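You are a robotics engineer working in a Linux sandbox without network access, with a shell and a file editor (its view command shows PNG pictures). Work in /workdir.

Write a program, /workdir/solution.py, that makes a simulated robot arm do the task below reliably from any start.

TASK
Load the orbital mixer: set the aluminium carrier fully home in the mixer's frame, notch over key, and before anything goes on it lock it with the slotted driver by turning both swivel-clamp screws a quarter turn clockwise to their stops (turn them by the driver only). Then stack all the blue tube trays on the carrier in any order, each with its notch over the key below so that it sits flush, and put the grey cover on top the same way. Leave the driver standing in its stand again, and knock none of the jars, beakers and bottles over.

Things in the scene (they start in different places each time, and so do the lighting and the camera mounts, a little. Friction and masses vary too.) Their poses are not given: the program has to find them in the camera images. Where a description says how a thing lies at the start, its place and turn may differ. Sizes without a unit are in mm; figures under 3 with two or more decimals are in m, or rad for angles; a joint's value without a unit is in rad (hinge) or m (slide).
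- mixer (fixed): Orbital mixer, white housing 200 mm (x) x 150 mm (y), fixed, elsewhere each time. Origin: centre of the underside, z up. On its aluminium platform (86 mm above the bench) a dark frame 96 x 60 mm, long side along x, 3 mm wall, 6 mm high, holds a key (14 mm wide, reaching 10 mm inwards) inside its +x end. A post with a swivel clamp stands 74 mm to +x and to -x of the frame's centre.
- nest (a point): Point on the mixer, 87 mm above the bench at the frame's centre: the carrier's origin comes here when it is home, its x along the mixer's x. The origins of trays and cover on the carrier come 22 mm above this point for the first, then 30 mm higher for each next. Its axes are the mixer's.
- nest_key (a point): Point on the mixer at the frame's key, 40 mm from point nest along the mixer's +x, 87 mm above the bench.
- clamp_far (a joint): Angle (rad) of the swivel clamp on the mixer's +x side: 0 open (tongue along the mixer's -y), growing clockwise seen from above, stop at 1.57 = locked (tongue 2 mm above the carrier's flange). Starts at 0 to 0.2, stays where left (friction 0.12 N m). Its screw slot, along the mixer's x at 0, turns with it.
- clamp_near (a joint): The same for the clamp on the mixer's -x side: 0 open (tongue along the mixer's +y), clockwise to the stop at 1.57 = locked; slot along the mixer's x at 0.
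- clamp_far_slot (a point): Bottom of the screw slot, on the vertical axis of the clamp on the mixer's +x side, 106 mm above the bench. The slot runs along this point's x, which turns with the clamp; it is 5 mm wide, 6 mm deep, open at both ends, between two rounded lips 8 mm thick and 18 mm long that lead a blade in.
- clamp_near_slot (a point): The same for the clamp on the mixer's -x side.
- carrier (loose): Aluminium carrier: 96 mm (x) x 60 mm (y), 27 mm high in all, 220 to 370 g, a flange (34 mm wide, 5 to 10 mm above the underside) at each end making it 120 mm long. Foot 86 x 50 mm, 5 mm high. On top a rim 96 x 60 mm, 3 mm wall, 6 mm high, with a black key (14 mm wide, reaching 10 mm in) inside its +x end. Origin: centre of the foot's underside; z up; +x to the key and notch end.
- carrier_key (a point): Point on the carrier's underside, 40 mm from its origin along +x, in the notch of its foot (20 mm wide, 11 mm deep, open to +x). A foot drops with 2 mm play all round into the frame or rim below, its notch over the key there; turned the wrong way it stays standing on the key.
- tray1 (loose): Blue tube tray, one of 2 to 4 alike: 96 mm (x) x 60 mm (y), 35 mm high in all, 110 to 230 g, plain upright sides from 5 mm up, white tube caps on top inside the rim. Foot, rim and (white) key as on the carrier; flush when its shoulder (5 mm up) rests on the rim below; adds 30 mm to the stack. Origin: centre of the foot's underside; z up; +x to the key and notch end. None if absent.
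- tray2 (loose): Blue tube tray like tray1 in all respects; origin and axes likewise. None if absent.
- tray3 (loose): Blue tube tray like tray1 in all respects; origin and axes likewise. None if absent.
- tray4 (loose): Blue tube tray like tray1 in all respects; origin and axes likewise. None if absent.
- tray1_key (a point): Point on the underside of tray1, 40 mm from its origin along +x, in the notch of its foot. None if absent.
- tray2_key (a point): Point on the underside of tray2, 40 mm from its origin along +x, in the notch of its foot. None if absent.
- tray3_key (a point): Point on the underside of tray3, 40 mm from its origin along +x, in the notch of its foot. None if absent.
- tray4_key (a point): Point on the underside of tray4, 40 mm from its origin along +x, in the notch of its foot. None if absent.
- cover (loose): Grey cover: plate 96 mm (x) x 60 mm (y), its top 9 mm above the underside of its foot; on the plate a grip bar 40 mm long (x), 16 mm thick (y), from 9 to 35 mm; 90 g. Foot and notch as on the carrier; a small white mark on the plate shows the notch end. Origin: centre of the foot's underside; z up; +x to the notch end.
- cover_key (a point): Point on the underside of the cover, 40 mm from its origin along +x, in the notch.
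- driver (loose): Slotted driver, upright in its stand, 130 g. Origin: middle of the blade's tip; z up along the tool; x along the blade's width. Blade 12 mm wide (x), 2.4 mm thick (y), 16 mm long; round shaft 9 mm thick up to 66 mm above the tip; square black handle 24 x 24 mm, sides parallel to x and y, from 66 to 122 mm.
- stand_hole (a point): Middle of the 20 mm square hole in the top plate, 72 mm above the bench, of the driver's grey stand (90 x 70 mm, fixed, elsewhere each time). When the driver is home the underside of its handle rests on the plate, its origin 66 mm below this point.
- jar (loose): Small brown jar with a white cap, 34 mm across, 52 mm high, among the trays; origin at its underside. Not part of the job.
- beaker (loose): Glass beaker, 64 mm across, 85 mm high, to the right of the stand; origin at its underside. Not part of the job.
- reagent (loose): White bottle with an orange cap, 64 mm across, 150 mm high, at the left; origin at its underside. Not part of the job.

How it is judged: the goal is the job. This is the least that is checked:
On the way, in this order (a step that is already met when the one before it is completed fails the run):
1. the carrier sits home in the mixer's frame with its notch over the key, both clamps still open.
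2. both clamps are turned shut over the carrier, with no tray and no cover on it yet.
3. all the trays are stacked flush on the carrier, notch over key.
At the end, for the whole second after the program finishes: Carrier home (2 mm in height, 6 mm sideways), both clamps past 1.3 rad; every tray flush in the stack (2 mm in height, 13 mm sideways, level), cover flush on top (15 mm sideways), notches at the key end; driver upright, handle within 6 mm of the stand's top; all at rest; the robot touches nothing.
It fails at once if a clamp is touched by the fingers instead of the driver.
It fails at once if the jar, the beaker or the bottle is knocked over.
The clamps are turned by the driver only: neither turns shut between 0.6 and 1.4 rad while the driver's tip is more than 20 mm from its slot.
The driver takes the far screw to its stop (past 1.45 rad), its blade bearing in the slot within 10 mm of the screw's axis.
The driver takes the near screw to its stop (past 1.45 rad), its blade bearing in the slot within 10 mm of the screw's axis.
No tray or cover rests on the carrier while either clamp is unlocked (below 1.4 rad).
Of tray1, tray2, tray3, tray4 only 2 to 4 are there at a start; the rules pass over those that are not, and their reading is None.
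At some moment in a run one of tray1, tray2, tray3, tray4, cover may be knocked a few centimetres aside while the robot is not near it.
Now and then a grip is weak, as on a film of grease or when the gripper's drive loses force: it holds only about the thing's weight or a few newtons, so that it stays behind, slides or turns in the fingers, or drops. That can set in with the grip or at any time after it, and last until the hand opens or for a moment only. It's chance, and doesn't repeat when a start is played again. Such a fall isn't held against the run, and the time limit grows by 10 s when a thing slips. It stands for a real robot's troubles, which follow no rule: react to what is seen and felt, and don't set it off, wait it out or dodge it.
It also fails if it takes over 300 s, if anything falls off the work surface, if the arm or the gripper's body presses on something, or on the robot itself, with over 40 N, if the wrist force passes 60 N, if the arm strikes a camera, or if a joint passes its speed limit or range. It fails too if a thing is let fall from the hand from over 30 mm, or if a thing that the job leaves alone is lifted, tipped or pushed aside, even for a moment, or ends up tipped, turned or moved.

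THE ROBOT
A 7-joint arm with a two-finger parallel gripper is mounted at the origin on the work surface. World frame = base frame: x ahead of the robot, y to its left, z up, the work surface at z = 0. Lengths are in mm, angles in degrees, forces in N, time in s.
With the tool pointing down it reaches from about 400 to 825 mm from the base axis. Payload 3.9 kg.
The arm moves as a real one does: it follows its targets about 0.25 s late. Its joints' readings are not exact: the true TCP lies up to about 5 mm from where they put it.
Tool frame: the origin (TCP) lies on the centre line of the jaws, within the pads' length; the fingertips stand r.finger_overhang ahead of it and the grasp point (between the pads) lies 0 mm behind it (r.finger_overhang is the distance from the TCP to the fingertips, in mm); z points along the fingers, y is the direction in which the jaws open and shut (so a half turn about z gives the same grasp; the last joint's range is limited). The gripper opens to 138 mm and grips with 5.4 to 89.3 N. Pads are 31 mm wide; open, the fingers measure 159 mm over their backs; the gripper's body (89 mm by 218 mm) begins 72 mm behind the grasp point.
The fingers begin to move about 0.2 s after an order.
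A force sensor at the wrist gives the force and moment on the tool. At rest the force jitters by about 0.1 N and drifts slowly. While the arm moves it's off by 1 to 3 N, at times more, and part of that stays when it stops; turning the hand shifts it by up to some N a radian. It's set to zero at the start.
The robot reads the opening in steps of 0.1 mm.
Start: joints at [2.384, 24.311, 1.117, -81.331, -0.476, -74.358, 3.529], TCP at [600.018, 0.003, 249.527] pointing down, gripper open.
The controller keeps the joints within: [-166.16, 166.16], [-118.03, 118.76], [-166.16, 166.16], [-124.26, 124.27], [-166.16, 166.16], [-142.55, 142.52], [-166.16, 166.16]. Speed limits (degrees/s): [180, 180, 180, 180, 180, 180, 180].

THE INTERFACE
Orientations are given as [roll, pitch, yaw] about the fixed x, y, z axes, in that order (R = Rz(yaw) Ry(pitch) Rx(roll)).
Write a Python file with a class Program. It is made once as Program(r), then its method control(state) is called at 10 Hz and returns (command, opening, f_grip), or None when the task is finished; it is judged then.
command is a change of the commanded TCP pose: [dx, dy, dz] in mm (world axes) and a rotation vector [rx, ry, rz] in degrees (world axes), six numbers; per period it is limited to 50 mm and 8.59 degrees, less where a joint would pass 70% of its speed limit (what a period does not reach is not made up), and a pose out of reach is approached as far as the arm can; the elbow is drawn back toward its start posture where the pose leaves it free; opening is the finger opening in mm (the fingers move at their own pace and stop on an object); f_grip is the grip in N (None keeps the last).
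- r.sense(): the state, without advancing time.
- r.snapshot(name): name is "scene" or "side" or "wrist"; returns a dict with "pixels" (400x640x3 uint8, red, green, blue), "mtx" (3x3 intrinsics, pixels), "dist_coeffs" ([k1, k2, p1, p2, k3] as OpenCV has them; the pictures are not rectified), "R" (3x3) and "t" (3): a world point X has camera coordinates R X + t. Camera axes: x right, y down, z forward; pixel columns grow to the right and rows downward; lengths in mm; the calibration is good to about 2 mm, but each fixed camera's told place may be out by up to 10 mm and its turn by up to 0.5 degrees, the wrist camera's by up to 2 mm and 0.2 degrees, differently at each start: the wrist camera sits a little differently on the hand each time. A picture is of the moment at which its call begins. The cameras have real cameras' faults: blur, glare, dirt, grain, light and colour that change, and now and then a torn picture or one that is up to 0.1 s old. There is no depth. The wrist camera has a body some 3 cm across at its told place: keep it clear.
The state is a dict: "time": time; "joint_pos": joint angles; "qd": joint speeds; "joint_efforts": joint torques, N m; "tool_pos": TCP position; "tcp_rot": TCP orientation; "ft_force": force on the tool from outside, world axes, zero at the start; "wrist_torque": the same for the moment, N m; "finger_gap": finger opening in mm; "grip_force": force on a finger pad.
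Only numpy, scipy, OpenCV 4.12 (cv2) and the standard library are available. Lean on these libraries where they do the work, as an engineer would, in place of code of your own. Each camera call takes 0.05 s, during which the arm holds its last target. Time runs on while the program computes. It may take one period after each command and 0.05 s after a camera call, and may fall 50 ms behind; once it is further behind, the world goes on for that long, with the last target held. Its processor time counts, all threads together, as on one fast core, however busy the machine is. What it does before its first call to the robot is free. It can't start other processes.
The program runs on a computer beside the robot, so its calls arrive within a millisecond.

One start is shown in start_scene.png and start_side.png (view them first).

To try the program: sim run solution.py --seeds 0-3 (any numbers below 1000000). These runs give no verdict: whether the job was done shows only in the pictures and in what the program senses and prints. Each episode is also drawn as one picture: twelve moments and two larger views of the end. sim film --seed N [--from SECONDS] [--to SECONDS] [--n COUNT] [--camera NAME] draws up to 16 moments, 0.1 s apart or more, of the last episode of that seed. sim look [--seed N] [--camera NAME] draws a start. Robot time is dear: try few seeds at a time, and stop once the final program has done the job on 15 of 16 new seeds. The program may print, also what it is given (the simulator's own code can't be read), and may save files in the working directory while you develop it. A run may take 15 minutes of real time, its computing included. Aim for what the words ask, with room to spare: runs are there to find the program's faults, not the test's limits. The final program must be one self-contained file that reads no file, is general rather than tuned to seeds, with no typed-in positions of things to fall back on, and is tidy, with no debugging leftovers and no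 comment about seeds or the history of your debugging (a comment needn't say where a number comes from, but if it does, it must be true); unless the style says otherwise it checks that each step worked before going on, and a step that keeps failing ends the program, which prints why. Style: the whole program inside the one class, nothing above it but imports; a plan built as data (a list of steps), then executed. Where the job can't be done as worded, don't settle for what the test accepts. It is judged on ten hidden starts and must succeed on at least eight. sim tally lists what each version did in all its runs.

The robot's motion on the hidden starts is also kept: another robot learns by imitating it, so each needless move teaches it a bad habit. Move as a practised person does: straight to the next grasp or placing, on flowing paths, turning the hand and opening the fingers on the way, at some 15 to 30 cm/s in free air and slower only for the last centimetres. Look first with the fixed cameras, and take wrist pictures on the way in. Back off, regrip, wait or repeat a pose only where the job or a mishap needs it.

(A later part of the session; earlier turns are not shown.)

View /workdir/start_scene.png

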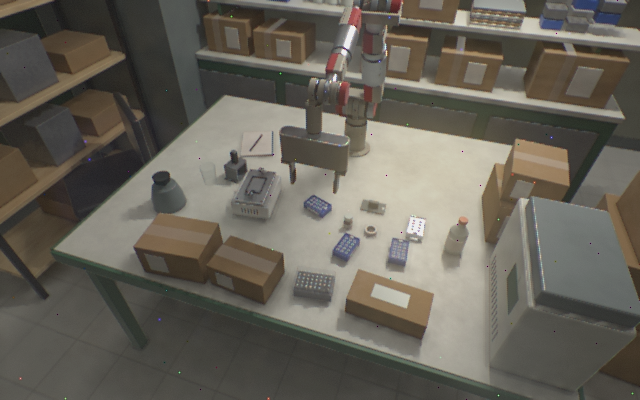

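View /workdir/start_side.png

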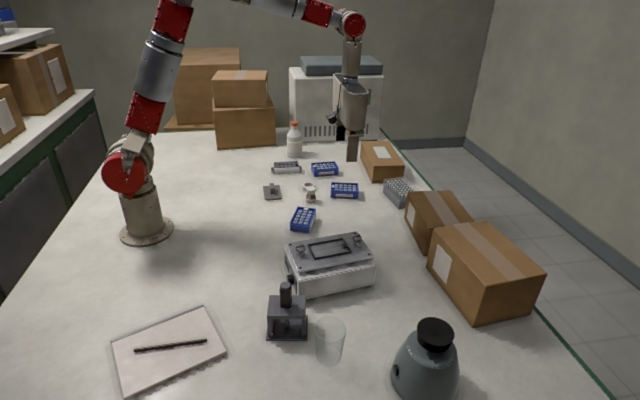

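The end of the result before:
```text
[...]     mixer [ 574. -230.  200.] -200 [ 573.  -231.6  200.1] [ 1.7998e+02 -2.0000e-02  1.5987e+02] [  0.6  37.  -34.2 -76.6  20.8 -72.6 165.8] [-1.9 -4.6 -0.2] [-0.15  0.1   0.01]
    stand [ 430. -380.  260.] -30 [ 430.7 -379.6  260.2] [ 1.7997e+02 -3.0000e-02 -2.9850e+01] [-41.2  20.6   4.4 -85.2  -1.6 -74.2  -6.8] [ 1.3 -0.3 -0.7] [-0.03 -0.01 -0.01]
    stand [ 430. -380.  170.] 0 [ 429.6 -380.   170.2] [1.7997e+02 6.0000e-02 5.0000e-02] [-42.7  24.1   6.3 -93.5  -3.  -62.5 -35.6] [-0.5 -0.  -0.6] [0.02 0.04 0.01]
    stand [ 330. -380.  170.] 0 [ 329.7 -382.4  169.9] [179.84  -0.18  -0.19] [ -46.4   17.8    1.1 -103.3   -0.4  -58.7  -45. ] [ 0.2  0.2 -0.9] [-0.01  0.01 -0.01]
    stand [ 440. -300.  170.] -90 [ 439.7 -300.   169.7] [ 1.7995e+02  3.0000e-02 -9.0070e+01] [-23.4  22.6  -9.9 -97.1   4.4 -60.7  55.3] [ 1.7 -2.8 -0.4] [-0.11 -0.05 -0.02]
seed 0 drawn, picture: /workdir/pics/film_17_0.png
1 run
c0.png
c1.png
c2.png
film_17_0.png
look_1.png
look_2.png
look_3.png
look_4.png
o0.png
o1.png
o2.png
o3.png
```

View /workdir/pics/c0.png

View /workdir/pics/c1.png

View /workdir/pics/film_17_0.png

```bash
cd /workdir; cat > dev/d.py <<'E'
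import pickle,numpy as np,cv2
from scipy.spatial.transform import Rotation as Ro
np.set_printoptions(precision=2,suppress=True,linewidth=200)
log,pics=pickle.load(open('data/p1.pkl','rb'))
for tag,n,st,w,p,y in pics:
    Rt=Ro.from_euler('xyz',st['tcp_rot'],degrees=True).as_matrix(); C=-w['R'].T@w['t']
    print(tag,round(st['time'],2),st['tool_pos'],Rt.T@(C-st['tool_pos']),Ro.from_matrix(Rt.T@w['R'].T).as_euler('xyz',degrees=True))
for st,p,y in log[:70]: print(round(st['time'],2),p,st['tool_pos']-p,st['tcp_rot'],st['ft_force'],st['joint_pos'])
E
python3 dev/d.py
```

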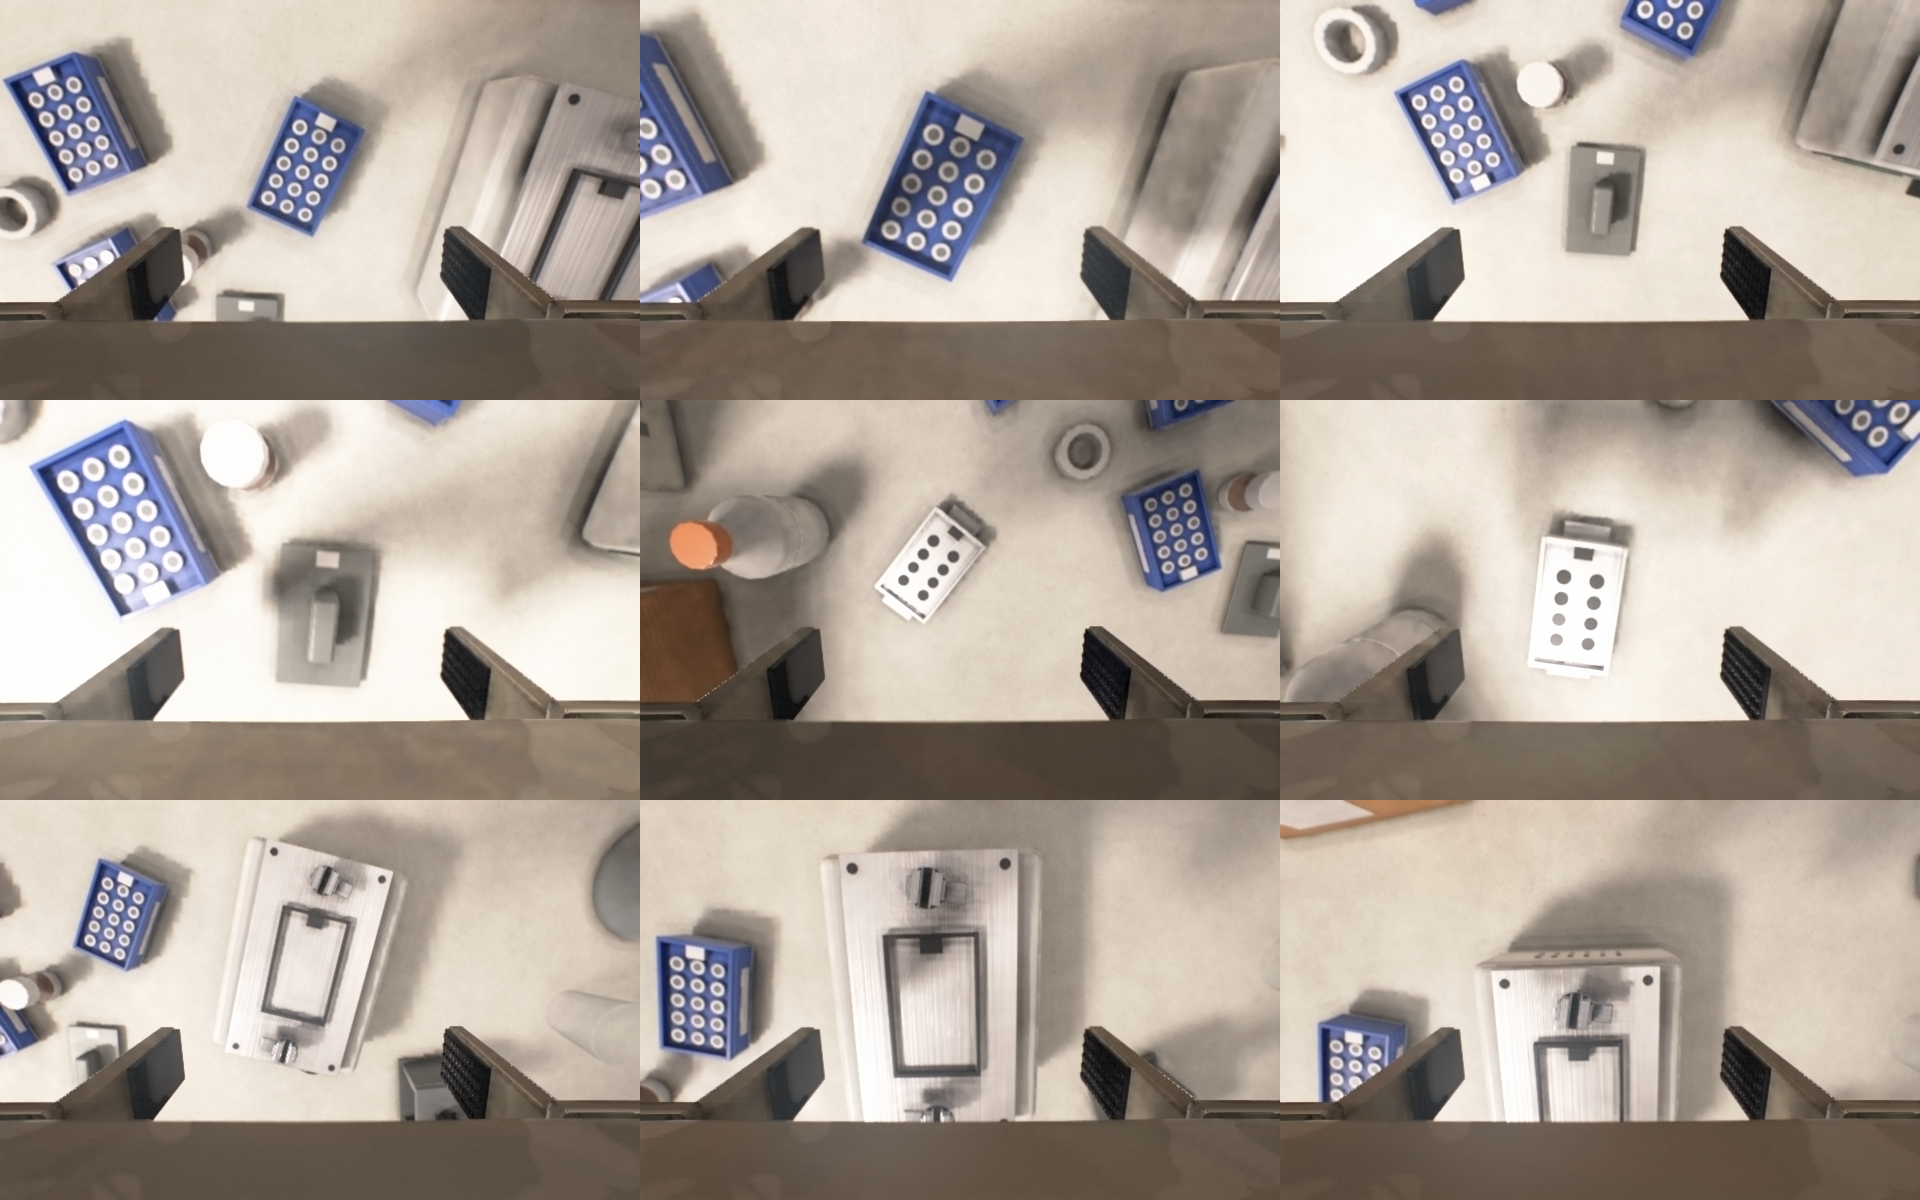

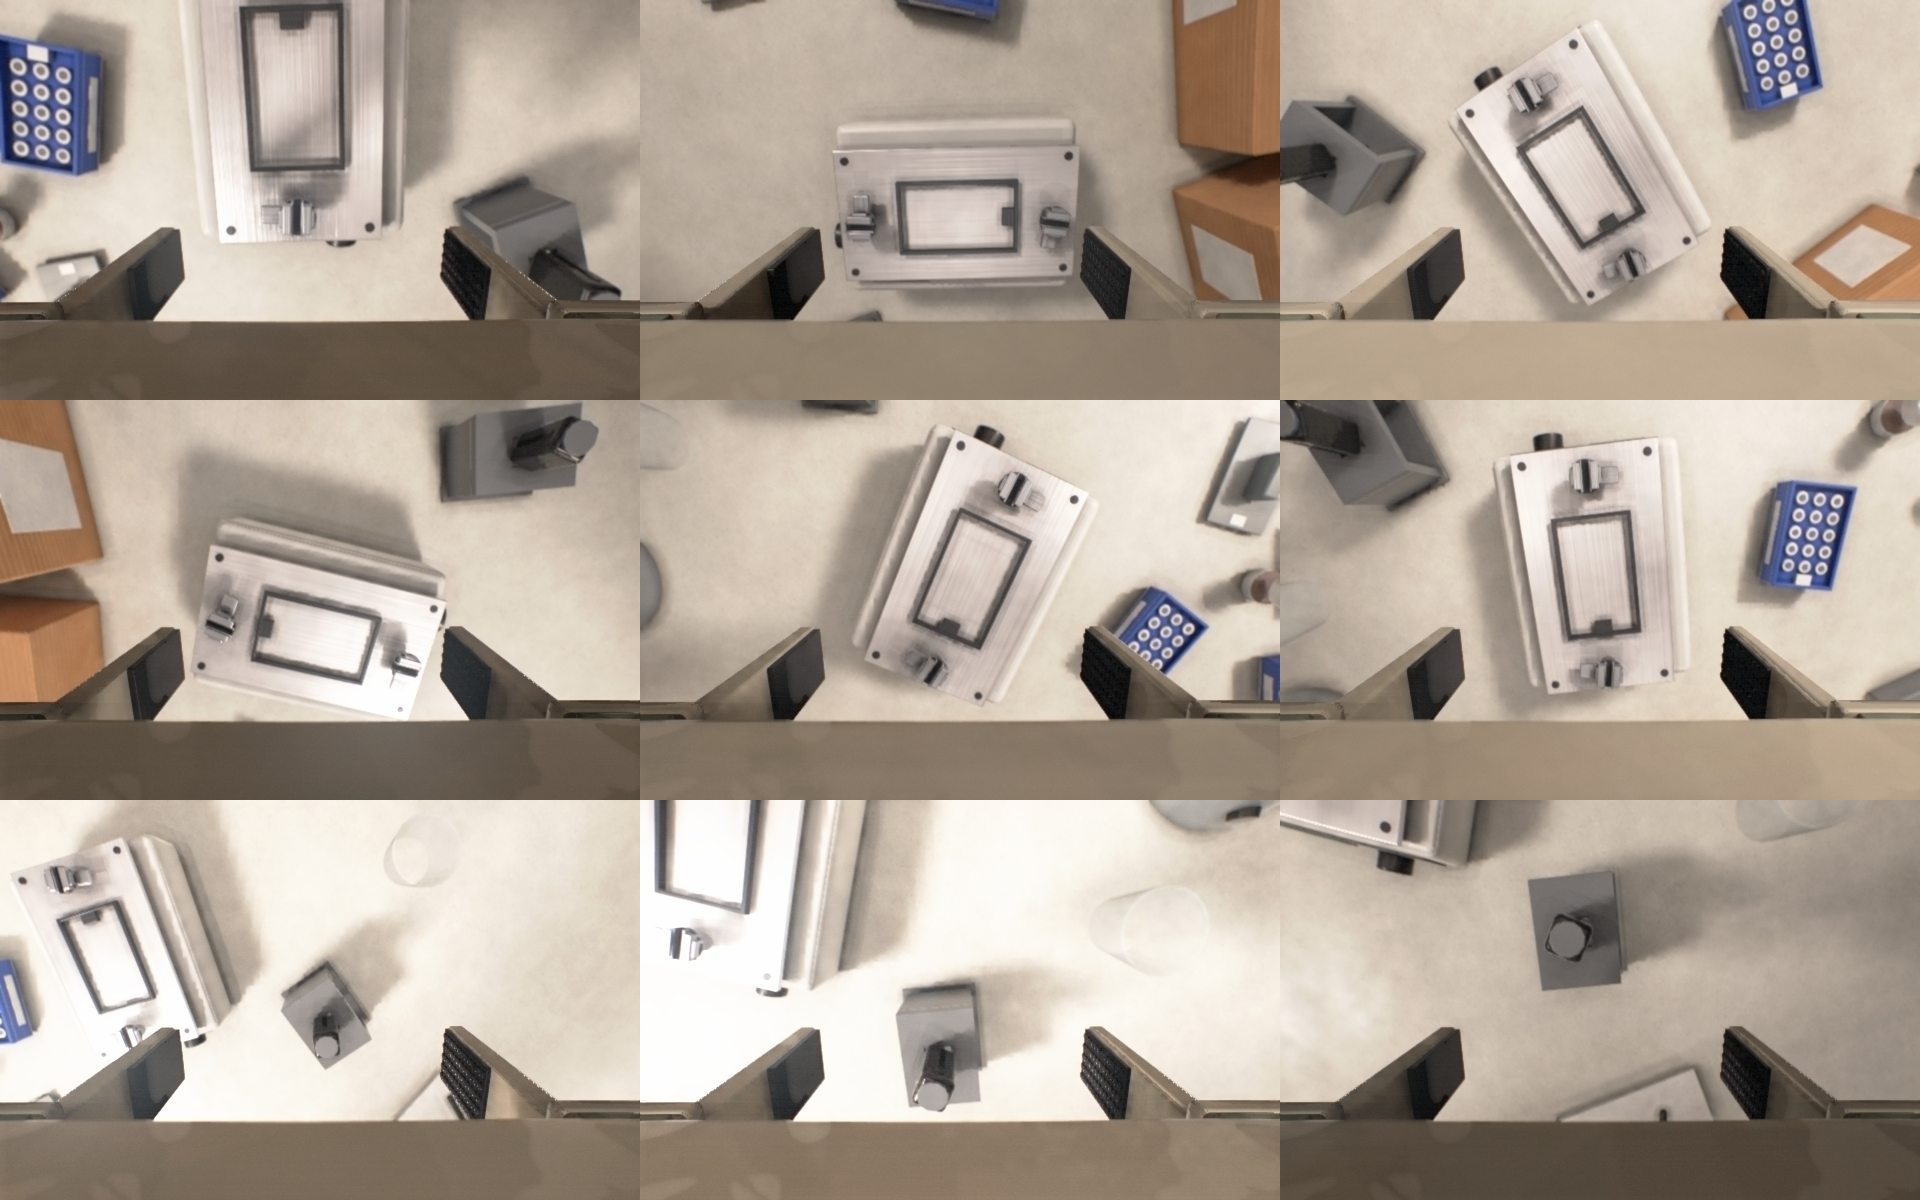

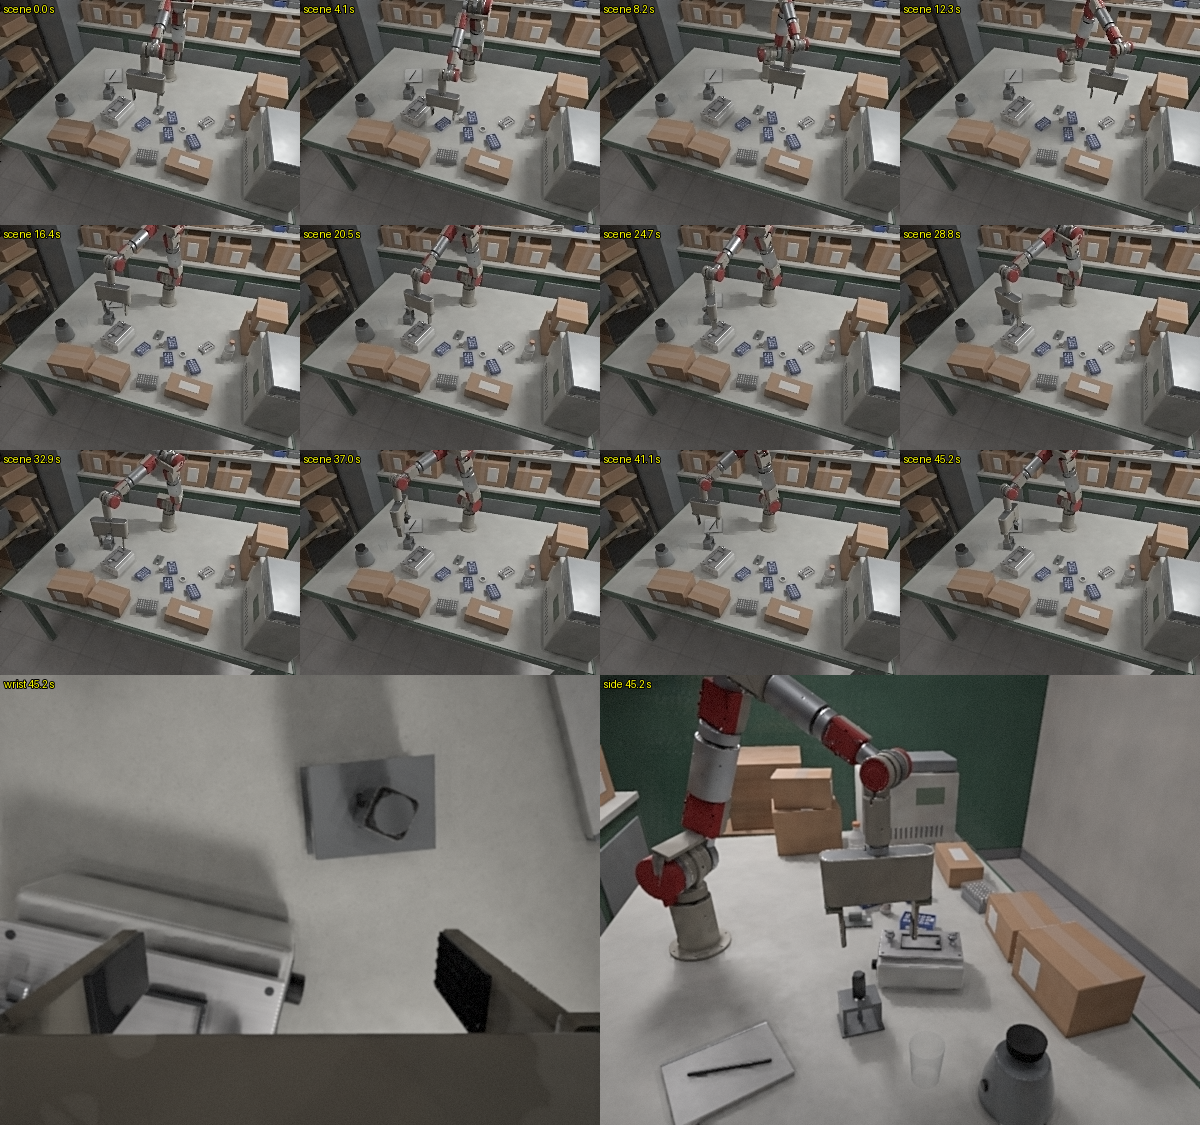

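```text
start 1.2 [601.38   4.38 243.32] [  73.75    5.5  -168.3 ] [-14.28  -0.04  90.  ]
tray 2.55 [570.19 -30.67 150.49] [  73.75    5.5  -168.3 ] [-14.28  -0.04  90.  ]
tray 3.8 [570.13 -29.99  70.33] [  73.75    5.5  -168.3 ] [-14.28  -0.04  90.  ]
cover 5.45 [430.1   44.66 149.79] [  73.76    5.5  -168.3 ] [-14.28  -0.04  90.  ]
cover 6.7 [420.21  45.    70.37] [  73.76    5.5  -168.3 ] [-14.28  -0.04  90.  ]
carrier 10.05 [429.88 360.33 200.09] [  73.76    5.5  -168.3 ] [-14.28  -0.04  90.  ]
carrier 11.4 [440.28 375.35 110.76] [  73.75    5.5  -168.3 ] [-14.28  -0.04  90.  ]
mv 13.05 [439.9  329.39 220.58] [  73.75    5.5  -168.3 ] [-14.28  -0.04  90.  ]
mv 13.4 [444.93 306.77 222.31] [  73.76    5.5  -168.3 ] [-14.28  -0.04  90.  ]
mv 13.75 [451.47 261.2  222.85] [  73.76    5.5  -168.3 ] [-14.28  -0.04  90.  ]
mv 14.1 [462.34 197.46 225.29] [  73.75    5.5  -168.3 ] [-14.28  -0.04  90.  ]
mv 14.45 [475.36 120.45 228.06] [  73.75    5.5  -168.3 ] [-14.28  -0.04  90.  ]
mv 14.8 [484.01  42.12 229.73] [  73.75    5.5  -168.3 ] [-14.28  -0.04  90.  ]
mv 15.15 [493.08 -39.12 233.76] [  73.76    5.5  -168.3 ] [-14.28  -0.04  90.  ]
mv 15.5 [ 506.44 -111.21  236.45] [  73.75    5.5  -168.3 ] [-14.28  -0.04  90.  ]
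mv 15.85 [ 514.1  -174.86  238.97] [  73.76    5.5  -168.3 ] [-14.28  -0.04  90.  ]
mv 16.2 [ 525.14 -212.33  239.74] [  73.76    5.5  -168.3 ] [-14.28  -0.04  90.  ]
mixer 17.05 [ 530.74 -230.03  239.05] [  73.76    5.5  -168.3 ] [-14.28  -0.04  90.  ]
mixer 18.3 [ 540.02 -230.02  150.7 ] [  73.75    5.5  -168.3 ] [-14.28  -0.04  90.  ]
mixer 19.55 [ 609.73 -244.96  149.81] [  73.75    5.5  -168.3 ] [-14.28  -0.04  90.  ]
mixer 21.1 [ 470.22 -209.92  150.03] [  73.75    5.5  -168.3 ] [-14.28  -0.04  90.  ]
mixer 23.65 [ 553.81 -210.01  199.9 ] [  73.76    5.5  -168.3 ] [-14.28  -0.04  90.  ]
mixer 25.6 [ 574.29 -228.54  200.  ] [  73.75    5.5  -168.3 ] [-14.28  -0.04  90.  ]
mixer 30.85 [ 554.34 -250.02  200.09] [  73.76    5.5  -168.3 ] [-14.28  -0.04  90.  ]
mixer 33.2 [ 574.6  -230.21  198.81] [  73.76    5.5  -168.3 ] [-14.28  -0.04  90.  ]
mixer 34.55 [ 573.06 -231.1   200.26] [  73.76    5.5  -168.3 ] [-14.28  -0.04  90.  ]
stand 38.7 [ 430.99 -379.43  260.12] [  73.76    5.5  -168.3 ] [-14.28  -0.04  90.  ]
stand 40.05 [ 429.9  -379.99  170.51] [  73.75    5.5  -168.3 ] [-14.28  -0.04  90.  ]
stand 41.3 [ 331.32 -381.41  169.88] [  73.76    5.5  -168.3 ] [-14.28  -0.04  90.  ]
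stand 43.85 [ 439.55 -299.83  169.78] [  73.76    5.5  -168.3 ] [-14.28  -0.04  90.  ]
0.0 [600.02   0.   249.53] [ 1.    4.35 -6.42] [-179.69    0.43    0.03] [0. 0. 0.] [  2.36  24.85   1.49 -81.39  -0.3  -74.18   3.77]
0.1 [600.02   0.   249.53] [ 1.33  4.38 -6.27] [-179.69    0.4     0.03] [-0.06 -0.19 -0.59] [  2.36  24.87   1.49 -81.35  -0.3  -74.18   3.77]
0.2 [600.02   0.   249.53] [ 1.35  4.34 -6.22] [-179.69    0.4     0.03] [-0.53 -0.05 -0.71] [  2.36  24.86   1.49 -81.34  -0.3  -74.18   3.77]
0.3 [600.02   0.   249.53] [ 1.38  4.37 -6.11] [-179.69    0.39    0.03] [-0.38 -0.25 -0.19] [  2.36  24.86   1.49 -81.34  -0.3  -74.18   3.77]
0.4 [600.02   0.   249.53] [ 1.34  4.37 -6.19] [-179.69    0.4     0.03] [-0.36 -0.23 -0.27] [  2.36  24.86   1.49 -81.34  -0.3  -74.18   3.77]
0.5 [600.02   0.   249.53] [ 1.31  4.35 -6.24] [-179.69    0.4     0.03] [-0.35 -0.36 -0.68] [  2.36  24.86   1.49 -81.34  -0.3  -74.18   3.77]
0.6 [600.02   0.   249.53] [ 1.35  4.37 -6.17] [-179.69    0.39    0.03] [-0.32 -0.35 -0.49] [  2.36  24.86   1.49 -81.34  -0.3  -74.18   3.77]
0.7 [600.02   0.   249.53] [ 1.37  4.36 -6.16] [-179.69    0.39    0.03] [-0.42 -0.27 -0.42] [  2.36  24.86   1.49 -81.34  -0.3  -74.18   3.77]
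0.8 [600.02   0.   249.53] [ 1.35  4.35 -6.21] [-179.69    0.4     0.03] [-0.36 -0.05 -0.46] [  2.36  24.86   1.49 -81.34  -0.3  -74.18   3.77]
0.9 [600.02   0.   249.53] [ 1.36  4.38 -6.2 ] [-179.69    0.4     0.03] [-0.12 -0.06 -0.41] [  2.36  24.86   1.49 -81.34  -0.3  -74.18   3.77]
1.0 [600.02   0.   249.53] [ 1.38  4.36 -6.16] [-179.69    0.39    0.03] [ 0.07 -0.08 -0.51] [  2.36  24.86   1.49 -81.34  -0.3  -74.18   3.77]
1.1 [600.02   0.   249.53] [ 1.38  4.35 -6.18] [-179.69    0.39    0.03] [ 0.01 -0.09 -0.49] [  2.36  24.86   1.49 -81.34  -0.3  -74.18   3.77]
1.2 [600.02   0.   249.53] [ 1.36  4.37 -6.21] [-179.69    0.4     0.03] [ 0.13  0.09 -0.67] [  2.36  24.86   1.49 -81.34  -0.3  -74.18   3.77]
1.35 [597.79  -2.22 242.15] [3.58 6.6  1.17] [-179.69    0.4     0.03] [ 0.06 -0.25 -0.41] [  2.36  24.86   1.49 -81.34  -0.3  -74.18   3.77]
1.45 [592.24  -7.78 223.72] [ 9.9  12.06 19.59] [-179.69    0.26    0.15] [-0.42  0.09  0.12] [  2.38  24.86   1.46 -81.34  -0.3  -74.04   3.64]
1.55 [585.01 -15.   199.76] [17.03 17.98 37.48] [-179.79   -0.16    0.37] [0.68 0.66 0.8 ] [  2.5   24.82   1.18 -82.32  -0.3  -72.68   3.29]
1.65 [577.78 -22.22 175.8 ] [18.91 20.92 47.18] [-179.9    -0.1     0.51] [0.27 1.61 0.21] [  2.37  24.83   0.88 -84.46  -0.29 -70.61   2.75]
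1.75 [572.22 -27.78 157.37] [19.06 18.9  48.98] [-179.99   -0.35    0.42] [-0.    0.56 -0.89] [  2.    24.83   0.46 -86.99  -0.22 -67.82   2.08]
1.85 [570. -30. 150.] [15.2  14.74 37.95] [-180.     -0.44    0.4 ] [ 0.41 -0.18 -1.09] [  1.65  25.04   0.11 -89.52  -0.06 -65.     1.37]
1.95 [570. -30. 150.] [ 9.35  9.25 21.84] [-179.99   -0.31    0.33] [ 0.62  0.13 -1.65] [  1.3   25.37  -0.15 -91.53   0.08 -62.79   0.8 ]
2.05 [570. -30. 150.] [ 4.4   4.32 11.76] [-179.99   -0.06    0.14] [ 0.35 -0.08 -1.05] [  0.95  25.6   -0.35 -92.78   0.18 -61.56   0.41]
2.15 [570. -30. 150.] [ 2.29 -0.08  6.08] [-179.99   -0.06   -0.14] [-0.36  0.43 -1.18] [  0.62  25.74  -0.49 -93.48   0.25 -60.72   0.19]
2.25 [570. -30. 150.] [ 1.07 -1.95  3.22] [179.96  -0.05  -0.23] [-0.56 -0.44 -0.38] [  0.55  25.82  -0.62 -93.83   0.26 -60.3    0.1 ]
2.35 [570. -30. 150.] [ 0.7  -0.77  1.67] [-179.98   -0.05   -0.12] [-0.1  -0.04 -0.64] [  0.63  25.87  -0.61 -94.     0.33 -60.08   0.04]
2.45 [570. -30. 150.] [ 0.44 -0.42  0.87] [-179.97   -0.04   -0.07] [-0.2   0.55 -0.68] [  0.66  25.89  -0.62 -94.09   0.35 -59.98   0.  ]
2.55 [570. -30. 150.] [ 0.19 -0.67  0.49] [180.    -0.02  -0.08] [-0.08 -0.16 -0.69] [  0.7   25.91  -0.68 -94.14   0.34 -59.94  -0.01]
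2.7 [570.   -30.   141.68] [ 0.14 -0.37  8.45] [179.99  -0.02  -0.02] [-0.06  0.2  -0.41] [  0.75  25.93  -0.71 -94.17   0.34 -59.88  -0.03]
2.8 [570.   -30.   121.84] [ 0.42 -0.17 25.79] [180.    -0.08  -0.02] [0.19 0.02 0.13] [  0.78  26.07  -0.73 -94.35   0.37 -59.51  -0.04]
2.9 [570.   -30.    98.16] [ 0.66  0.05 40.69] [-180.    -0.1    0. ] [ 0.32 -0.34  0.84] [  0.82  26.6   -0.75 -94.92   0.4  -58.38  -0.06]
3.0 [570.   -30.    78.32] [ 0.63  0.18 44.89] [-179.99   -0.04    0.01] [-0.44 -1.13  0.3 ] [  0.85  27.6   -0.78 -95.88   0.45 -56.48  -0.1 ]
3.1 [570. -30.  70.] [ 0.46  0.25 34.53] [-179.98    0.03    0.01] [ 0.52  0.76 -0.37] [  0.87  28.85  -0.81 -96.95   0.5  -54.23  -0.15]
3.2 [570. -30.  70.] [-0.    0.33 18.26] [-179.98    0.1     0.01] [-0.45 -0.32 -1.37] [  0.88  29.97  -0.83 -97.84   0.55 -52.29  -0.19]
3.3 [570. -30.  70.] [-0.24  0.26  8.36] [-179.98    0.11    0.01] [-0.25 -0.1  -1.53] [  0.89  30.67  -0.85 -98.38   0.58 -51.07  -0.21]
3.4 [570. -30.  70.] [0.05 0.12 3.88] [-179.99    0.03    0.01] [-0.42 -0.1  -0.54] [  0.91  30.99  -0.88 -98.62   0.6  -50.43  -0.23]
3.5 [570. -30.  70.] [0.18 0.05 1.9 ] [-180.     -0.01    0.01] [-0.2   0.41 -0.56] [  0.92  31.13  -0.9  -98.73   0.61 -50.13  -0.25]
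3.6 [570. -30.  70.] [0.21 0.03 1.02] [-180.     -0.03    0.  ] [-0.48  0.21 -0.68] [  0.93  31.19  -0.92 -98.78   0.62 -50.    -0.26]
3.7 [570. -30.  70.] [0.18 0.01 0.58] [-180.     -0.03    0.  ] [-0.29  0.11 -0.58] [  0.94  31.22  -0.93 -98.81   0.63 -49.94  -0.27]
3.8 [570. -30.  70.] [0.13 0.01 0.33] [-180.     -0.03    0.  ] [-0.21  0.03 -0.61] [  0.95  31.24  -0.95 -98.82   0.64 -49.92  -0.28]
3.95 [565.2  -27.43  72.74] [ 4.86 -2.57 -2.61] [180.    -0.02  -0.  ] [-0.14  0.04 -0.46] [  0.96  31.25  -0.97 -98.83   0.66 -49.89  -0.29]
4.05 [552.33 -20.53  80.1 ] [ 17.37  -9.16 -11.03] [179.99  -0.14   0.01] [-0.02  0.11 -0.16] [  1.03  31.25  -1.02 -99.04   0.68 -49.58  -0.29]
4.15 [533.7  -10.56  90.74] [ 29.18 -17.39 -21.41] [179.96   0.18  -0.11] [-0.37 -0.92 -2.01] [  1.34  30.81  -1.17 -99.83   0.73 -49.55  -0.02]
4.25 [511.62   1.28 103.36] [ 41.27 -22.42 -26.46] [179.97   0.06  -0.06] [ 1.12 -0.84 -0.37] [   2.2    29.29   -1.35 -101.18    0.84  -49.59    0.54]
4.35 [488.38  13.72 116.64] [ 49.02 -25.7  -29.27] [179.97  -0.    -0.02] [ 0.7  -0.99 -1.45] [   3.45   27.11   -1.64 -103.11    0.94  -49.79    1.39]
4.45 [466.3   25.56 129.26] [ 52.11 -26.58 -29.94] [179.97  -0.04   0.01] [ 0.61  0.38 -1.32] [   5.01   24.5    -1.96 -105.37    1.02  -50.1     2.56]
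4.55 [447.67  35.53 139.9 ] [ 49.94 -24.78 -27.86] [179.98  -0.08   0.04] [ 0.61  0.9  -1.13] [   6.79   21.66   -2.26 -107.68    1.05  -50.6     3.98]
4.65 [434.8   42.43 147.26] [ 42.2  -19.75 -22.97] [-179.98   -0.11    0.1 ] [ 0.3  -0.08 -0.6 ] [   8.66   18.84   -2.51 -109.82    1.05  -51.25    5.53]
4.75 [430.  45. 150.] [ 27.16 -10.   -15.24] [-179.94    0.13    0.41] [-0.68 -1.08  0.49] [  10.63   16.37   -2.68 -111.57    1.05  -52.2     7.  ]
4.85 [430.  45. 150.] [13.13 -1.9  -7.82] [-179.89    0.19    0.68] [-0.27 -0.94 -0.35] [  11.97   14.54   -2.75 -112.81    1.04  -52.84    8.  ]
4.95 [430.  45. 150.] [ 5.75  0.96 -3.66] [-179.85    0.13    0.45] [-0.54  0.82 -0.4 ] [  12.61   13.5    -2.86 -113.5     1.04  -53.12    8.75]
5.05 [430.  45. 150.] [ 2.49  0.89 -1.73] [-179.93    0.07    0.28] [-0.39 -0.11 -0.27] [  12.85   13.02   -2.97 -113.83    0.93  -53.24    9.12]
5.15 [430.  45. 150.] [ 1.02  0.5  -0.94] [-179.96    0.06    0.13] [-0.71 -0.14 -0.7 ] [  12.95   12.81   -3.07 -113.97    0.9   -53.29    9.28]
5.25 [430.  45. 150.] [ 0.41  0.09 -0.57] [-179.98    0.05    0.04] [-0.37 -0.56 -0.37] [  13.     12.73   -3.15 -114.02    0.9   -53.32    9.35]
5.35 [430.  45. 150.] [ 0.18 -0.18 -0.35] [-180.      0.03   -0.  ] [-0.02  0.25 -0.22] [  13.05   12.69   -3.23 -114.04    0.9   -53.32    9.37]
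5.45 [430.  45. 150.] [ 0.1  -0.34 -0.21] [179.99   0.02  -0.02] [-0.14  0.   -0.39] [  13.11   12.68   -3.31 -114.04    0.9   -53.33    9.37]
5.6 [428.96  45.   141.68] [ 1.02 -0.43  8.19] [179.97   0.01  -0.02] [-0.23 -0.25 -0.62] [  13.22   12.67   -3.42 -114.04    0.9   -53.33    9.37]
5.7 [426.48  45.   121.84] [ 3.59 -0.44 26.75] [179.98  -0.18  -0.02] [-0.04 -0.06  0.  ] [  13.29   12.67   -3.49 -114.27    0.89  -52.91    9.37]
5.8 [423.52  45.    98.16] [ 6.48 -0.56 43.  ] [179.97  -0.43   0.03] [ 0.3  -0.24  0.83] [  13.37   13.11   -3.57 -115.02    0.9   -51.48    9.31]
5.9 [421.04  45.    78.32] [ 7.46 -0.27 47.41] [179.99  -0.44   0.04] [-0.23 -1.    0.9 ] [  13.46   14.22   -3.63 -116.32    1.07  -49.06    9.21]
6.0 [420.  45.  70.] [ 6.17 -0.13 37.14] [180.    -0.37   0.05] [ 0.83  0.58 -0.34] [  13.57   15.67   -3.72 -117.81    1.3   -46.2     9.04]
6.1 [420.  45.  70.] [ 3.75 -0.13 21.08] [179.99  -0.28   0.05] [ 0.02  0.58 -0.94] [  13.7    17.     -3.84 -119.05    1.54  -43.73    8.86]
6.2 [420.  45.  70.] [ 2.13 -0.16 11.06] [179.99  -0.24   0.05] [-0.22 -0.1  -0.7 ] [  13.81   17.87   -3.96 -119.79    1.74  -42.16    8.7 ]
6.3 [420.  45.  70.] [ 1.35 -0.07  5.65] [-179.99   -0.2     0.03] [-0.57 -0.16 -0.68] [  13.91   18.38   -4.07 -120.15    1.9   -41.34    8.59]
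6.4 [420.  45.  70.] [ 0.89 -0.03  2.88] [-179.99   -0.15    0.02] [-0.18 -0.1  -0.7 ] [  13.99   18.65   -4.16 -120.31    2.    -40.95    8.51]
6.5 [420.  45.  70.] [ 0.57 -0.01  1.47] [-179.99   -0.1     0.02] [-0.32  0.1  -0.42] [  14.06   18.81   -4.24 -120.38    2.07  -40.78    8.45]
6.6 [420.  45.  70.] [0.35 0.   0.74] [-180.     -0.07    0.01] [-0.19 -0.09 -0.35] [  14.12   18.9    -4.32 -120.4     2.13  -40.7     8.41]
6.7 [420.  45.  70.] [0.21 0.   0.37] [-180.     -0.04    0.01] [-0.02  0.23 -0.34] [  14.18   18.95   -4.39 -120.41    2.18  -40.68    8.37]
6.85 [420.    48.61  73.03] [ 0.04 -3.6  -2.91] [180.    -0.02   0.  ] [ 0.    0.04 -0.45] [  14.26   18.99   -4.48 -120.41    2.23  -40.66    8.33]
6.95 [420.    58.51  81.33] [ -0.04 -12.98 -11.17] [179.99  -0.02   0.02] [-0.26  0.07 -0.16] [  14.37   18.99   -4.52 -120.41    2.23  -40.67    8.38]
7.05 [420.    73.3   93.73] [ -2.18 -26.69 -23.15] [179.95   0.31  -0.48] [ 1.1  -0.12 -1.5 ] [  14.55   18.93   -4.52 -120.4     2.24  -41.06    9.06]
7.15 [420.    91.58 109.07] [ -7.06 -39.43 -32.03] [179.77   1.04  -0.94] [-0.68 -1.03 -1.73] [  15.63   18.34   -4.75 -119.99    2.19  -42.82   10.43]
```

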